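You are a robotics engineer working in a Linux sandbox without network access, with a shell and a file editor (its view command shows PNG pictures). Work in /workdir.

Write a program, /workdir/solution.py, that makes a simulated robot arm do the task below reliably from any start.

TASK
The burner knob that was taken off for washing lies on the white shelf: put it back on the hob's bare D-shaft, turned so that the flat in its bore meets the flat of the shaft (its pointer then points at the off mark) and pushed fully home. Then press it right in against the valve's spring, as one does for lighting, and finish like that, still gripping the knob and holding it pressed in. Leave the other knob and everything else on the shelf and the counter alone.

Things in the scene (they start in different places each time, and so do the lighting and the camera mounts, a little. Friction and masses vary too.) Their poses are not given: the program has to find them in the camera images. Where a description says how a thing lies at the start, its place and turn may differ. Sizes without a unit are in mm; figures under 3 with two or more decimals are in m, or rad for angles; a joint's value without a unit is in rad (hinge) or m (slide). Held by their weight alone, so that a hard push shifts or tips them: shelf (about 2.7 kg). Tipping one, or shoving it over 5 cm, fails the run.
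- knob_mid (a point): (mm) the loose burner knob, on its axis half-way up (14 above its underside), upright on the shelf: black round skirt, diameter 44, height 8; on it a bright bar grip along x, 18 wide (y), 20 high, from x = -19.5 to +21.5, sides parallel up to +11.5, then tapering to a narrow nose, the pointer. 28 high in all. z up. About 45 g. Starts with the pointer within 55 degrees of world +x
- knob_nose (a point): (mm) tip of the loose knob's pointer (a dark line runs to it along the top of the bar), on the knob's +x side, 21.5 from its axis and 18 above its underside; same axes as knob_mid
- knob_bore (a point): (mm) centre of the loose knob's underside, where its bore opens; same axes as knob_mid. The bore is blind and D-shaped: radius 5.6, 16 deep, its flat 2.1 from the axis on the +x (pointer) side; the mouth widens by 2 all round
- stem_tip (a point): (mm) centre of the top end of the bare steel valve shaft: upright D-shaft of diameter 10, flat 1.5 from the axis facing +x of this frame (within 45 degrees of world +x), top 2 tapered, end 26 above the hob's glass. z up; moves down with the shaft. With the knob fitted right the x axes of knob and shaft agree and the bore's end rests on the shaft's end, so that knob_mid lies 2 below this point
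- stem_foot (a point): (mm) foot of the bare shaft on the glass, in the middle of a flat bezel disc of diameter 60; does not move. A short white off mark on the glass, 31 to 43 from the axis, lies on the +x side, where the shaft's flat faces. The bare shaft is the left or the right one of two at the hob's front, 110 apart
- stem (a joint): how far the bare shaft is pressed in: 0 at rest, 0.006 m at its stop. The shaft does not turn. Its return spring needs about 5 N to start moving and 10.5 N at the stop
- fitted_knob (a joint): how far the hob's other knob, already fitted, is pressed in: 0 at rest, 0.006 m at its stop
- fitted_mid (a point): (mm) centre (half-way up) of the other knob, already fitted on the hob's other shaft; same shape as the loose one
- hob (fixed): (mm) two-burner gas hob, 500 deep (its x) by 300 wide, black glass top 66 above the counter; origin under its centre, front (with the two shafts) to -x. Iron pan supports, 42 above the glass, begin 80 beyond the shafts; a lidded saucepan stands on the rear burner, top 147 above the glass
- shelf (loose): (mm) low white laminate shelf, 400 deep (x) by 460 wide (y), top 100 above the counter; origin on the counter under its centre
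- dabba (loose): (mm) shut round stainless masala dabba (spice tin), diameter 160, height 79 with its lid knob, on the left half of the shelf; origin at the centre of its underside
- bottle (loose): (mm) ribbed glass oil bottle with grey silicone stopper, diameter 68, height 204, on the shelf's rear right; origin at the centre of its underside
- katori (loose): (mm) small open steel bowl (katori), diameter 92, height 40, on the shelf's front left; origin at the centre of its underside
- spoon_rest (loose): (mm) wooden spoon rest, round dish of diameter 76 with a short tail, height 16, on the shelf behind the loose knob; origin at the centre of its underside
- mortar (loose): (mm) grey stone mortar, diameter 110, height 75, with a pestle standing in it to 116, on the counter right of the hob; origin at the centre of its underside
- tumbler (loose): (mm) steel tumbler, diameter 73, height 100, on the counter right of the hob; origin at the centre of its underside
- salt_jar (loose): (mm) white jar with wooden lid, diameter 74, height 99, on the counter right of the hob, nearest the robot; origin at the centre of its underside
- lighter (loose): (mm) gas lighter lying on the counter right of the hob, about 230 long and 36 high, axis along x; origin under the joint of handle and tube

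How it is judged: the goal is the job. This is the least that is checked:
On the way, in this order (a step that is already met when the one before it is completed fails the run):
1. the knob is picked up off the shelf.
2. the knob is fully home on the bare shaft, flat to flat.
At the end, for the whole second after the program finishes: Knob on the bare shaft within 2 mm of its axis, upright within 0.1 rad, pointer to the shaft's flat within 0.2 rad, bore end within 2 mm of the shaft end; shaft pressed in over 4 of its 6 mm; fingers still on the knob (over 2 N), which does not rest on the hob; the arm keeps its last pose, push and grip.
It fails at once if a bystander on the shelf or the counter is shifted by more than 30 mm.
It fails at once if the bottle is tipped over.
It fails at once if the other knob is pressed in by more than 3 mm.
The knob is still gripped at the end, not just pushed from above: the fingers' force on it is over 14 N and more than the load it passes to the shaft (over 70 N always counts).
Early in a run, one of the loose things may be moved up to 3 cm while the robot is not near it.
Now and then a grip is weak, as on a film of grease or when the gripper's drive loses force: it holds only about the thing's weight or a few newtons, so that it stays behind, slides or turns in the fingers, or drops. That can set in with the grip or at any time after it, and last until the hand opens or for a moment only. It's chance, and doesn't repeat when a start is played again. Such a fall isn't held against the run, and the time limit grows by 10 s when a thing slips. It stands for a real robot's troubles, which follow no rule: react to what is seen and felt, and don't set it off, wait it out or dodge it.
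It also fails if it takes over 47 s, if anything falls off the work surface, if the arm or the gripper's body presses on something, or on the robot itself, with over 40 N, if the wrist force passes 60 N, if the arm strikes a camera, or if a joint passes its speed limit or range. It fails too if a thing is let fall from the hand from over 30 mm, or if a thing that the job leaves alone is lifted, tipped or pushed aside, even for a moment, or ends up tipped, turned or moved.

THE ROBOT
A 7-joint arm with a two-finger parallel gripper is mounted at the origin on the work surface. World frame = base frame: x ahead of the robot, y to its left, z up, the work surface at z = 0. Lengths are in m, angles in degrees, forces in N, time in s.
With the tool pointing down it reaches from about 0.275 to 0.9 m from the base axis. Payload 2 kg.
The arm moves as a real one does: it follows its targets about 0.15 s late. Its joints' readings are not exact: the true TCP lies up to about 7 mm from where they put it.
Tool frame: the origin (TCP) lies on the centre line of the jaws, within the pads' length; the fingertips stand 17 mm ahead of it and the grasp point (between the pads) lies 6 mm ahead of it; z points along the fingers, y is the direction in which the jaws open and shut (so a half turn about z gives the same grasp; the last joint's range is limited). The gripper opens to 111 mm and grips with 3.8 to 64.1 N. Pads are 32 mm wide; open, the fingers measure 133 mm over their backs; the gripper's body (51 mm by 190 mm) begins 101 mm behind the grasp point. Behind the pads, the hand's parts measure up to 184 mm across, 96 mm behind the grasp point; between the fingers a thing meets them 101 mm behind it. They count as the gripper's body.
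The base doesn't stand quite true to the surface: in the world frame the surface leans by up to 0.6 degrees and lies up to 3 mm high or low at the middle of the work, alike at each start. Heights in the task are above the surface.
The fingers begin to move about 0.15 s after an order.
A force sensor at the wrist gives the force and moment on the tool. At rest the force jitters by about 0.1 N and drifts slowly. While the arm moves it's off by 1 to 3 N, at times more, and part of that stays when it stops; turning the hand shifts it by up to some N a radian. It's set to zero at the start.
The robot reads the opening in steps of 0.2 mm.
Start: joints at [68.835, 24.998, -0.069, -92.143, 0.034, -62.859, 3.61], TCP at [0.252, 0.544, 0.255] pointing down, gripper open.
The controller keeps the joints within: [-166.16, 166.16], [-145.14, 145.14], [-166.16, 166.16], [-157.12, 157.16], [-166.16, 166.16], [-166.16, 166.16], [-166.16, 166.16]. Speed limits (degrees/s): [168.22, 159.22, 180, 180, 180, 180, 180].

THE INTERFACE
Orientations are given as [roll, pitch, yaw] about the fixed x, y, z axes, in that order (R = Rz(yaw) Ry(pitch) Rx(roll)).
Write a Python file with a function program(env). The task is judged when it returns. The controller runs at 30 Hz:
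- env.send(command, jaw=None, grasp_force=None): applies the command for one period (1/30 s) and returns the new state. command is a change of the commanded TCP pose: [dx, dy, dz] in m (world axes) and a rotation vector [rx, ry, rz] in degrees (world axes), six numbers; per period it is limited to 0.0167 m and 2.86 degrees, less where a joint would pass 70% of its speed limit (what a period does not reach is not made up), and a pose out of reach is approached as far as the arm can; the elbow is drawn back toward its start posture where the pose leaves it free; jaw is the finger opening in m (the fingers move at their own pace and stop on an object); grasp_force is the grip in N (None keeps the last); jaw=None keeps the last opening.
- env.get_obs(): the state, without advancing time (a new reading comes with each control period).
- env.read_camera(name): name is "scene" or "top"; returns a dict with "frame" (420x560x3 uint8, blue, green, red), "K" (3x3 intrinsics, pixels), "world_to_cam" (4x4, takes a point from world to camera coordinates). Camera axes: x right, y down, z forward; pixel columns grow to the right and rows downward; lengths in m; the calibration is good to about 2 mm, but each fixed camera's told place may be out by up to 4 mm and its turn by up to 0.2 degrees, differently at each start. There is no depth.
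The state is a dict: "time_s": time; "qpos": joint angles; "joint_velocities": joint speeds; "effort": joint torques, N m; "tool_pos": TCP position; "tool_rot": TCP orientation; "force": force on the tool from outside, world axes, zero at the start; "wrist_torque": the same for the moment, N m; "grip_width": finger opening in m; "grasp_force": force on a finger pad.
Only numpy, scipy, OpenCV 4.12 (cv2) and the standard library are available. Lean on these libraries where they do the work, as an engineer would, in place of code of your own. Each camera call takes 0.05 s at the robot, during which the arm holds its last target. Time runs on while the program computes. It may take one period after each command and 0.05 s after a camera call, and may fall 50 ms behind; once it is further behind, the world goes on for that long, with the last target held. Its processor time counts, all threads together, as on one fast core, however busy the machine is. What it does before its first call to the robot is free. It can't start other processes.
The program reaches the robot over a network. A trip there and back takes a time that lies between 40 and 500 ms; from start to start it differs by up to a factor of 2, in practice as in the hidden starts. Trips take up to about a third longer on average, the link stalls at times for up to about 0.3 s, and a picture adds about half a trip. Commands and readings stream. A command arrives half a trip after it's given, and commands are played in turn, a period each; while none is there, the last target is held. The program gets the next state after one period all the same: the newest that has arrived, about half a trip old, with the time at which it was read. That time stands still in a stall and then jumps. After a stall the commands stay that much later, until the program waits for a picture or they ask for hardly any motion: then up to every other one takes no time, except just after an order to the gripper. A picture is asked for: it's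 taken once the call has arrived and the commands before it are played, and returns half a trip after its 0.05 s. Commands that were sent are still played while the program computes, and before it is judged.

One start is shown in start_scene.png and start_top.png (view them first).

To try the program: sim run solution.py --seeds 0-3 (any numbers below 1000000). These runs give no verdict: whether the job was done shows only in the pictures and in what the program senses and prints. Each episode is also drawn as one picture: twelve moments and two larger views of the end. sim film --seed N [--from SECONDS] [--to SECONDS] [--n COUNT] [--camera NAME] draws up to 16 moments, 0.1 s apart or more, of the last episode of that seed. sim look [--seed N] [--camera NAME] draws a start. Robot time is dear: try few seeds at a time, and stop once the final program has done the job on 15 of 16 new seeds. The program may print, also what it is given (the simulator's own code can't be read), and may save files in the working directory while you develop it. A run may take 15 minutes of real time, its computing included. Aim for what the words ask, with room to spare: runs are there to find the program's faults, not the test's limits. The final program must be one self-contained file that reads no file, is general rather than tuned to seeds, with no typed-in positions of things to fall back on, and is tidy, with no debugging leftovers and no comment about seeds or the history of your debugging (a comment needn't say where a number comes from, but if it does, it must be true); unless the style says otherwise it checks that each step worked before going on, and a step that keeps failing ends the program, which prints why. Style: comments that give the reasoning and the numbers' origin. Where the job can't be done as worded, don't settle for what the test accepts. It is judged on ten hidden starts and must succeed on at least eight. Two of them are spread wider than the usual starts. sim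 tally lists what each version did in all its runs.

View /workdir/start_scene.png

View /workdir/start_top.png

```bash
cd /workdir; ls -la; sim --help; sim run --help; sim look --help; sim film --help; python3 -c "import cv2,scipy,numpy;print(cv2.__version__,scipy.__version__,numpy.__version__)"; nproc; pip list 2>/dev/null
```

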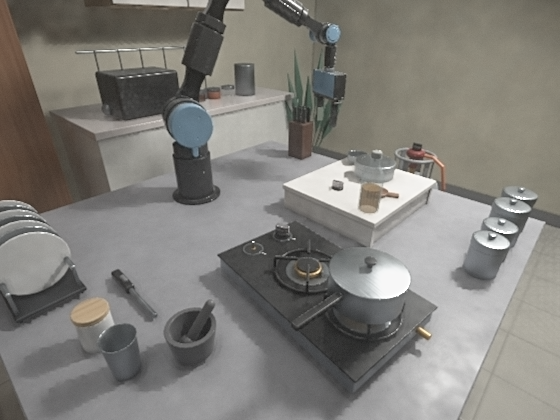

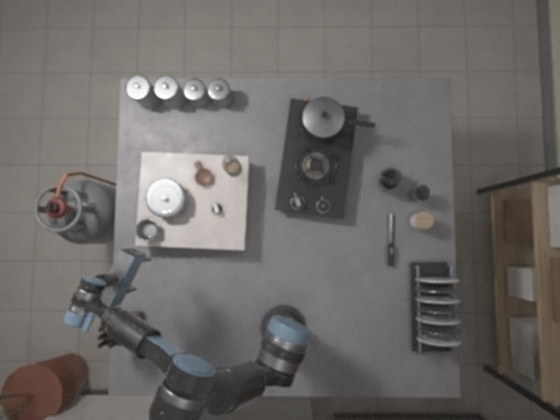

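```text
total 588
drwxr-xr-x  3 agent agent   4096 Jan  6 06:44 .
drwxr-xr-x 23 root  root    4096 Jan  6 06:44 ..
drwxr-xr-x  2 agent agent   4096 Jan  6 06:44 pics
-rw-r--r--  1 agent agent 304759 Jan  1  1970 start_scene.png
-rw-r--r--  1 agent agent 278806 Jan  1  1970 start_top.png
usage: sim [-h] {run,look,film,tally} ...

positional arguments:
  {run,look,film,tally}

options:
  -h, --help            show this help message and exit
usage: sim run [-h] [--seeds SEEDS] [--film] program

positional arguments:
  program

options:
  -h, --help     show this help message and exit
  --seeds SEEDS
  --film
usage: sim look [-h] [--seed SEED] [--camera CAMERA]

options:
  -h, --help       show this help message and exit
  --seed SEED
  --camera CAMERA
usage: sim film [-h] [--seed SEED] [--from START] [--to STOP] [--n N]
                [--camera CAMERA]

options:
  -h, --help       show this help message and exit
  --seed SEED
  --from START
  --to STOP
  --n N
  --camera CAMERA
4.12.0 1.16.1 2.3.5
4
```

```bash
cd /workdir; mkdir -p data; cat > grab.py <<'E'
import numpy as np, pickle, time, os
def program(env):
    o=env.get_obs(); print(o)
    out={'obs':o,'scene':[],'top':[]}
    for i in range(3):
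        for c in ('scene','top'):
            out[c].append(env.read_camera(c))
        print(env.send([0]*6)['time_s'])
    for c in ('scene','top'):
        print(out[c][0]['K'],out[c][0]['world_to_cam'],out[c][0].keys())
    n=len(os.listdir('data'))
    pickle.dump(out,open('data/g%03d.pkl'%n,'wb'))
    print(n)
E
time sim run grab.py --seeds 0-3; ls data pics; sim look --seed 5; ls pics
```

```text
seed 0: ran (2.6 s)
  peaks (forces smoothed over 0.04 s; joint_speed as a share of its limit): {'wrist_N': 0.03, 'joint_speed': 0.0}
  printed:
    {'time_s': 0.0, 'qpos': array([ 6.88351025e+01,  2.49981147e+01, -6.42197230e-02, -9.21446821e+01,
            4.16696992e-02, -6.28614297e+01,  3.61020138e+00]), 'joint_velocities': array([-0.05009078, -0.02459518, -0.05409631,  0.00789413,  0.03250464,
            0.06490162,  0.00118778]), 'effort': array([-1.82015063e-01, -4.48171961e+01, -2.13085148e+00,  1.53006776e+01,
           -7.32319977e-01,  1.55535001e-02,  1.44691996e-02]), 'tool_pos': array([0.2520775 , 0.54446137, 0.25545215]), 'tool_rot': array([-1.79990343e+02,  4.82765736e-03,  6.51476881e+01]), 'force': array([0., 0., 0.]), 'wrist_torque': array([-0.00258834, -0.00167424, -0.00389328]), 'grasp_force': 0.0, 'grip_width': 0.111128}
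    0.4
    0.7833
    1.2083
    [[335.30840481   0.         279.90007079]
     [  0.         335.30840481 210.87527614]
     [  0.           0.           1.        ]] [[ 7.52483005e-01  6.58611298e-01  6.97255233e-04 -3.70966664e-01]
     [ 3.45784134e-01 -3.94167192e-01 -8.51507814e-01 -9.45369710e-02]
     [-5.60537831e-01  6.40986258e-01 -5.24341450e-01  1.42046534e+00]
     [ 0.00000000e+00  0.00000000e+00  0.00000000e+00  1.00000000e+00]] dict_keys(['frame', 'K', 'world_to_cam'])
    [[379.79802927   0.         282.95263653]
     [  0.         379.79802927 210.82624625]
     [  0.           0.           1.        ]] [[-5.92888455e-03 -9.99981681e-01 -1.21885462e-03 -1.13161645e-02]
     [-9.96841362e-01  6.00678973e-03 -7.91910226e-02  5.09862953e-01]
     [ 7.91968933e-02  7.45490269e-04 -9.96858714e-01  1.64754545e+00]
     [ 0.00000000e+00  0.00000000e+00  0.00000000e+00  1.00000000e+00]] dict_keys(['frame', 'K', 'world_to_cam'])
    2
seed 1: ran (2.72 s)
  peaks (forces smoothed over 0.04 s; joint_speed as a share of its limit): {'wrist_N': 0.03, 'joint_speed': 0.0}
  printed:
    {'time_s': 0.0, 'qpos': array([ 6.88354618e+01,  2.49984440e+01, -6.47207276e-02, -9.21450397e+01,
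            4.17711826e-02, -6.28604795e+01,  3.60949130e+00]), 'joint_velocities': array([-0.04205186, -0.0041792 ,  0.05078702,  0.05545199,  0.0394053 ,
            0.02317335,  0.01693749]), 'effort': array([-1.79898011e-01, -4.48014432e+01, -2.12327850e+00,  1.53194296e+01,
           -7.18287517e-01,  2.16037074e-02,  1.42225519e-02]), 'tool_pos': array([0.25207854, 0.54446223, 0.25544676]), 'tool_rot': array([-1.79990448e+02,  4.55669738e-03,  6.51482567e+01]), 'force': array([0., 0., 0.]), 'wrist_torque': array([ 0.00384192, -0.00879015,  0.00260065]), 'grasp_force': 0.0, 'grip_width': 0.111128}
    0.3667
    0.825
    1.3
    [[335.30840481   0.         279.90007079]
     [  0.         335.30840481 210.87527614]
     [  0.           0.           1.        ]] [[ 0.76219233  0.64733358  0.0046992  -0.37818782]
     [ 0.32179787 -0.37257698 -0.87042089 -0.08035351]
     [-0.56170186  0.66494032 -0.49228588  1.41739918]
     [ 0.          0.          0.          1.        ]] dict_keys(['frame', 'K', 'world_to_cam'])
    [[379.79802927   0.         282.95263653]
     [  0.         379.79802927 210.82624625]
     [  0.           0.           1.        ]] [[-0.02054462 -0.99978235 -0.00362913  0.00746374]
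     [-0.99619112  0.02077822 -0.08468487  0.5051033 ]
     [ 0.08474184  0.00187549 -0.99640118  1.66932089]
     [ 0.          0.          0.          1.        ]] dict_keys(['frame', 'K', 'world_to_cam'])
    3
seed 2: ran (2.49 s)
  peaks (forces smoothed over 0.04 s; joint_speed as a share of its limit): {'wrist_N': 0.03, 'joint_speed': 0.0}
  printed:
    {'time_s': 0.0, 'qpos': array([ 6.88359453e+01,  2.49984563e+01, -6.44896732e-02, -9.21447156e+01,
            4.13803284e-02, -6.28601913e+01,  3.60973072e+00]), 'joint_velocities': array([ 3.91522344e-02,  1.77547037e-02,  2.43769299e-02, -3.21835458e-02,
            3.26189548e-02, -4.87685542e-03, -5.58031232e-05]), 'effort': array([-1.82299250e-01, -4.48159025e+01, -2.14682242e+00,  1.53005057e+01,
           -7.28004309e-01,  1.66226253e-02, -2.57002427e-03]), 'tool_pos': array([0.25207566, 0.5444694 , 0.25544884]), 'tool_rot': array([-1.79990660e+02,  3.94227475e-03,  6.51488886e+01]), 'force': array([0., 0., 0.]), 'wrist_torque': array([ 0.00096758,  0.0050479 , -0.00274928]), 'grasp_force': 0.0, 'grip_width': 0.111128}
    0.4083
    0.7667
    1.1083
    [[335.30840481   0.         279.90007079]
     [  0.         335.30840481 210.87527614]
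     [  0.           0.           1.        ]] [[ 0.74893464  0.662167   -0.02513506 -0.36610311]
     [ 0.32985994 -0.40544444 -0.8525299  -0.09937093]
     [-0.57470803  0.63019812 -0.52207376  1.42749903]
     [ 0.          0.          0.          1.        ]] dict_keys(['frame', 'K', 'world_to_cam'])
    [[379.79802927   0.         282.95263653]
     [  0.         379.79802927 210.82624625]
     [  0.           0.           1.        ]] [[ 0.01255953 -0.9997759   0.01704126 -0.02256474]
     [-0.99654137 -0.01391531 -0.08192475  0.51042853]
     [ 0.08214353 -0.01595338 -0.99649282  1.67443676]
     [ 0.          0.          0.          1.        ]] dict_keys(['frame', 'K', 'world_to_cam'])
    1
seed 3: ran (2.75 s)
  peaks (forces smoothed over 0.04 s; joint_speed as a share of its limit): {'wrist_N': 0.03, 'joint_speed': 0.0}
  printed:
    {'time_s': 0.0, 'qpos': array([ 6.88355969e+01,  2.49983916e+01, -6.48484889e-02, -9.21447565e+01,
            4.22546936e-02, -6.28606688e+01,  3.60984400e+00]), 'joint_velocities': array([ 0.01045663,  0.02860445, -0.01941665, -0.0193839 ,  0.0059852 ,
           -0.05200399, -0.00722482]), 'effort': array([-1.66305977e-01, -4.48091755e+01, -2.13859801e+00,  1.52861194e+01,
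           -7.28413855e-01,  2.57659887e-02,  1.75102441e-02]), 'tool_pos': array([0.25207646, 0.54446432, 0.25544891]), 'tool_rot': array([-1.79990063e+02,  4.43439526e-03,  6.51477029e+01]), 'force': array([0., 0., 0.]), 'wrist_torque': array([-0.00255697, -0.00355465, -0.00543567]), 'grasp_force': 0.0, 'grip_width': 0.111128}
    0.3917
    0.8667
    1.325
    [[335.30840481   0.         279.90007079]
     [  0.         335.30840481 210.87527614]
     [  0.           0.           1.        ]] [[ 0.74959191  0.6618715  -0.00617202 -0.36733403]
     [ 0.34055875 -0.39365654 -0.85384675 -0.10715869]
     [-0.56756648  0.63793467 -0.52048789  1.43541926]
     [ 0.          0.          0.          1.        ]] dict_keys(['frame', 'K', 'world_to_cam'])
    [[379.79802927   0.         282.95263653]
     [  0.         379.79802927 210.82624625]
     [  0.           0.           1.        ]] [[ 2.32885292e-02 -9.99693060e-01 -8.45159377e-03  6.04167296e-04]
     [-9.97863305e-01 -2.27280366e-02 -6.12556973e-02  4.89512061e-01]
     [ 6.10448074e-02  9.86009039e-03 -9.98086324e-01  1.68301344e+00]
     [ 0.00000000e+00  0.00000000e+00  0.00000000e+00  1.00000000e+00]] dict_keys(['frame', 'K', 'world_to_cam'])
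    0
seed 0 drawn, picture: /workdir/pics/film_4_0.png
seed 1 drawn, picture: /workdir/pics/film_4_1.png
seed 2 drawn, picture: /workdir/pics/film_4_2.png
seed 3 drawn, picture: /workdir/pics/film_4_3.png
4 run
data:
g000.pkl
g001.pkl
g002.pkl
g003.pkl

pics:
film_4_0.png
film_4_1.png
film_4_2.png
film_4_3.png
picture: /workdir/pics/look_1.png
film_4_0.png
film_4_1.png
film_4_2.png
film_4_3.png
look_1.png

real	0m10.829s
user	0m0.020s
sys	0m0.008s
```

```bash
cd /workdir; cat > crop.py <<'E'
import pickle,cv2,numpy as np,sys
rows=[]
for i in range(4):
    d=pickle.load(open('data/g%03d.pkl'%i,'rb'))
    t=d['top'][0]['frame']; s=d['scene'][0]['frame']
    print(np.std(t.astype(float)-d['top'][1]['frame'])/1.41,np.std(s.astype(float)-d['scene'][1]['frame'])/1.41)
    rows.append(np.hstack([cv2.resize(t[130:260,120:370],None,fx=3.5,fy=3.5,interpolation=cv2.INTER_CUBIC),cv2.resize(s[150:280,200:450],None,fx=3.5,fy=3.5,interpolation=cv2.INTER_CUBIC)]))
cv2.imwrite('c.png',np.vstack(rows))
E
python3 crop.py
```

View /workdir/c.png

View /workdir/pics/film_4_0.png

```text
1.5480761303816442 1.5271337328852381
1.5408815596610002 1.9711222880036094
1.4965044205129816 1.5776815414550096
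1.5533087035632802 1.5302000785160845
```

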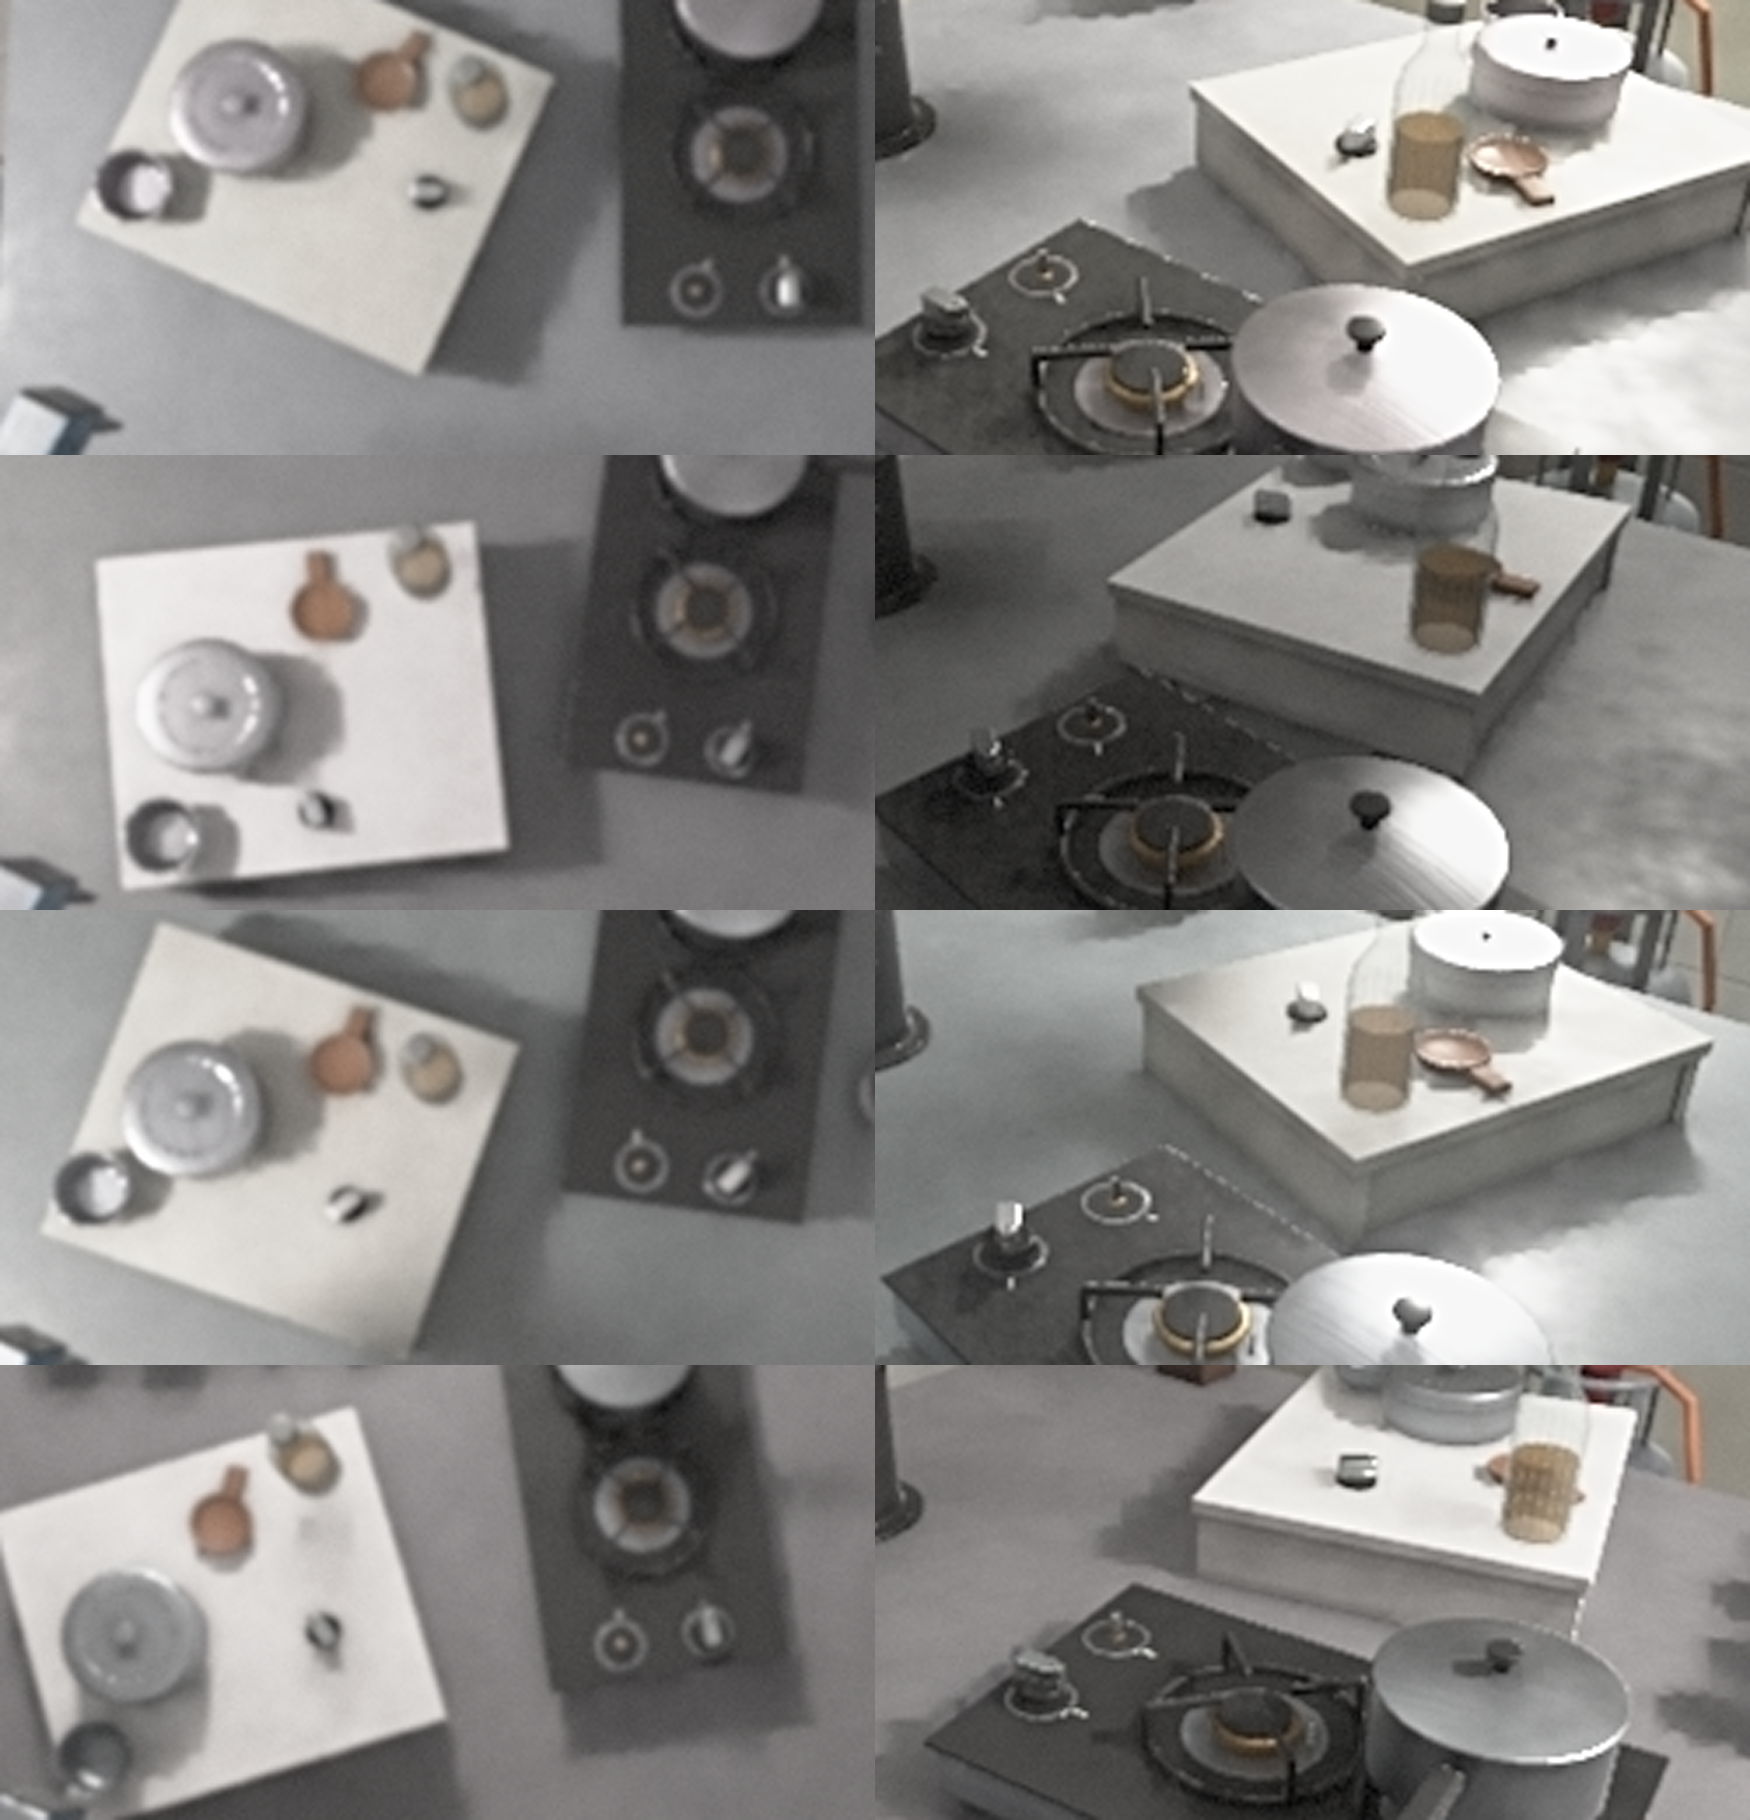

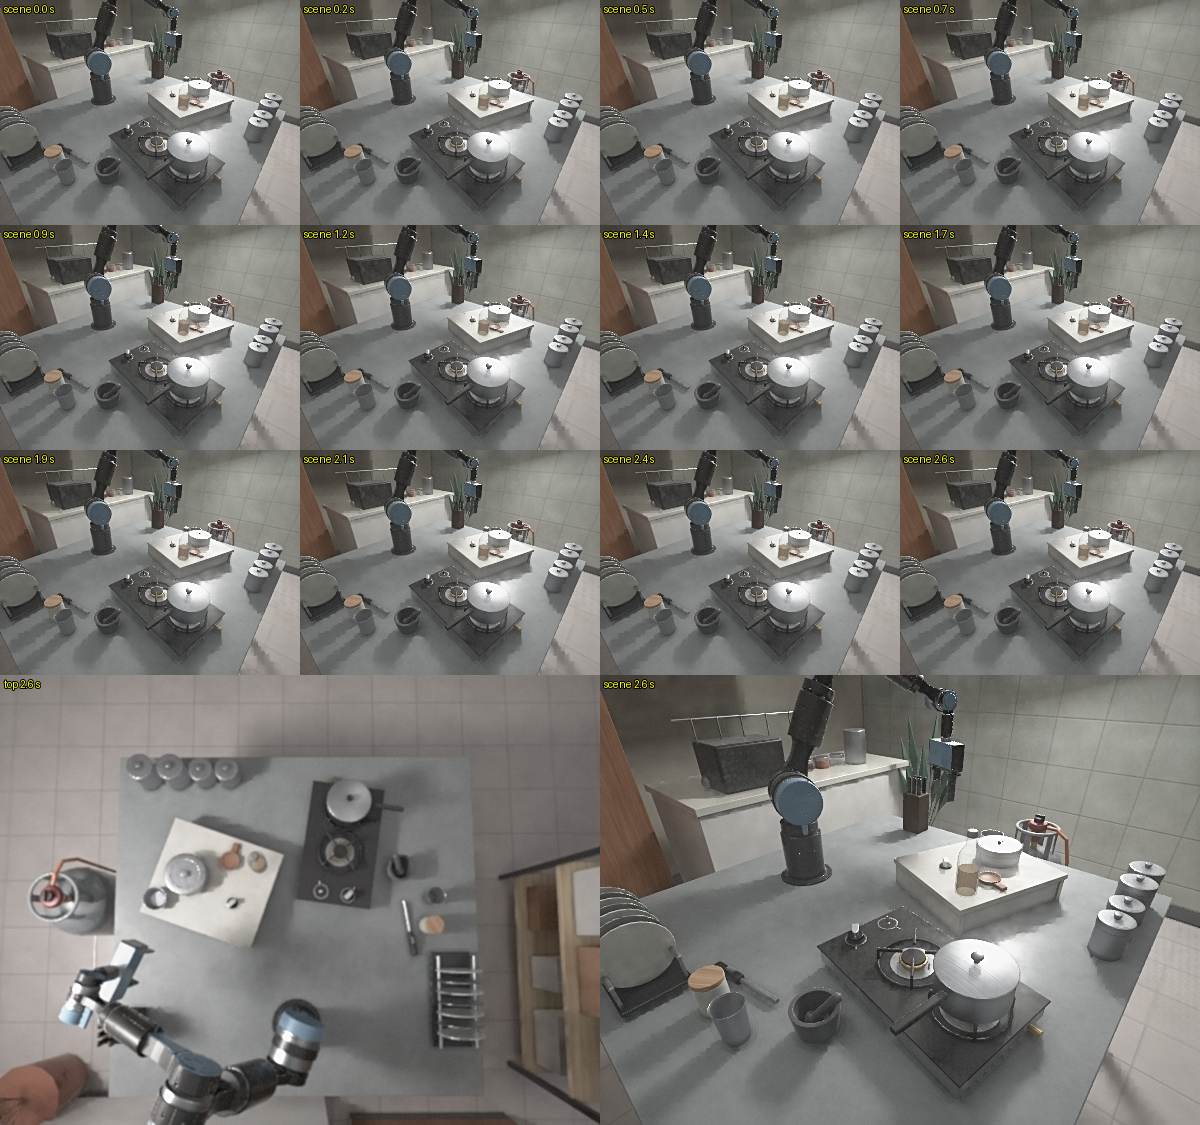

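```bash
cd /workdir; rm data/*; cat > grab.py <<'E'
import numpy as np, pickle, time, os
def program(env):
    out={c:env.read_camera(c) for c in ('scene','top')}
    n='%08x'%(int(abs(out['top']['world_to_cam'][0,3])*1e12)%2**32)
    pickle.dump(out,open('data/%s.pkl'%n,'wb'))
    print('FILE',n, env.send([0]*6)['time_s'])
E
sim run grab.py --seeds 0-23 > log.txt; cat > ren.py <<'E'
import re,os,sys
s=None
for l in open('log.txt'):
    m=re.match(r'seed (\d+): ',l)
    if m: s=int(m[1])
    m=re.search(r'FILE (\w+) (.*)',l)
    if m: os.rename('data/%s.pkl'%m[1],'data/s%d.pkl'%s); print(s,m[2],end='; ')
E
python3 ren.py
cat > rect.py <<'E'
import pickle,cv2,numpy as np,sys
def rect(cam,z,x0,x1,y0,y1,r):
    P=cam['K']@cam['world_to_cam'][:3]
    A=np.array([[0,-r,x1],[-r,0,y1],[0,0,z],[0,0,1]])
    return cv2.warpPerspective(cam['frame'],P@A,(int((y1-y0)/r),int((x1-x0)/r)),flags=cv2.INTER_CUBIC|cv2.WARP_INVERSE_MAP)
if __name__=='__main__':
    im=[]
    for s in range(24):
        d=pickle.load(open('data/s%d.pkl'%s,'rb'))
        a=rect(d['top'],.1,.15,.85,-.35,.75,.0025); cv2.putText(a,str(s),(5,20),0,.7,(0,255,255),2); im.append(a)
    cv2.imwrite('c.png',np.vstack([np.hstack(im[i:i+4]) for i in range(0,24,4)]))
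E
python3 rect.py
```

View /workdir/c.png

```text
0 0.4; 1 0.3667; 2 0.4083; 3 0.3917; 4 0.3917; 5 0.5083; 6 0.4167; 7 0.3583; 8 0.3583; 9 0.3833; 10 0.5167; 11 0.55; 12 0.3333; 13 0.325; 14 0.2917; 15 0.3667; 16 0.3167; 17 0.3; 18 0.2917; 19 0.5417; 20 0.4; 21 0.4; 22 0.4583; 23 0.3417;
```

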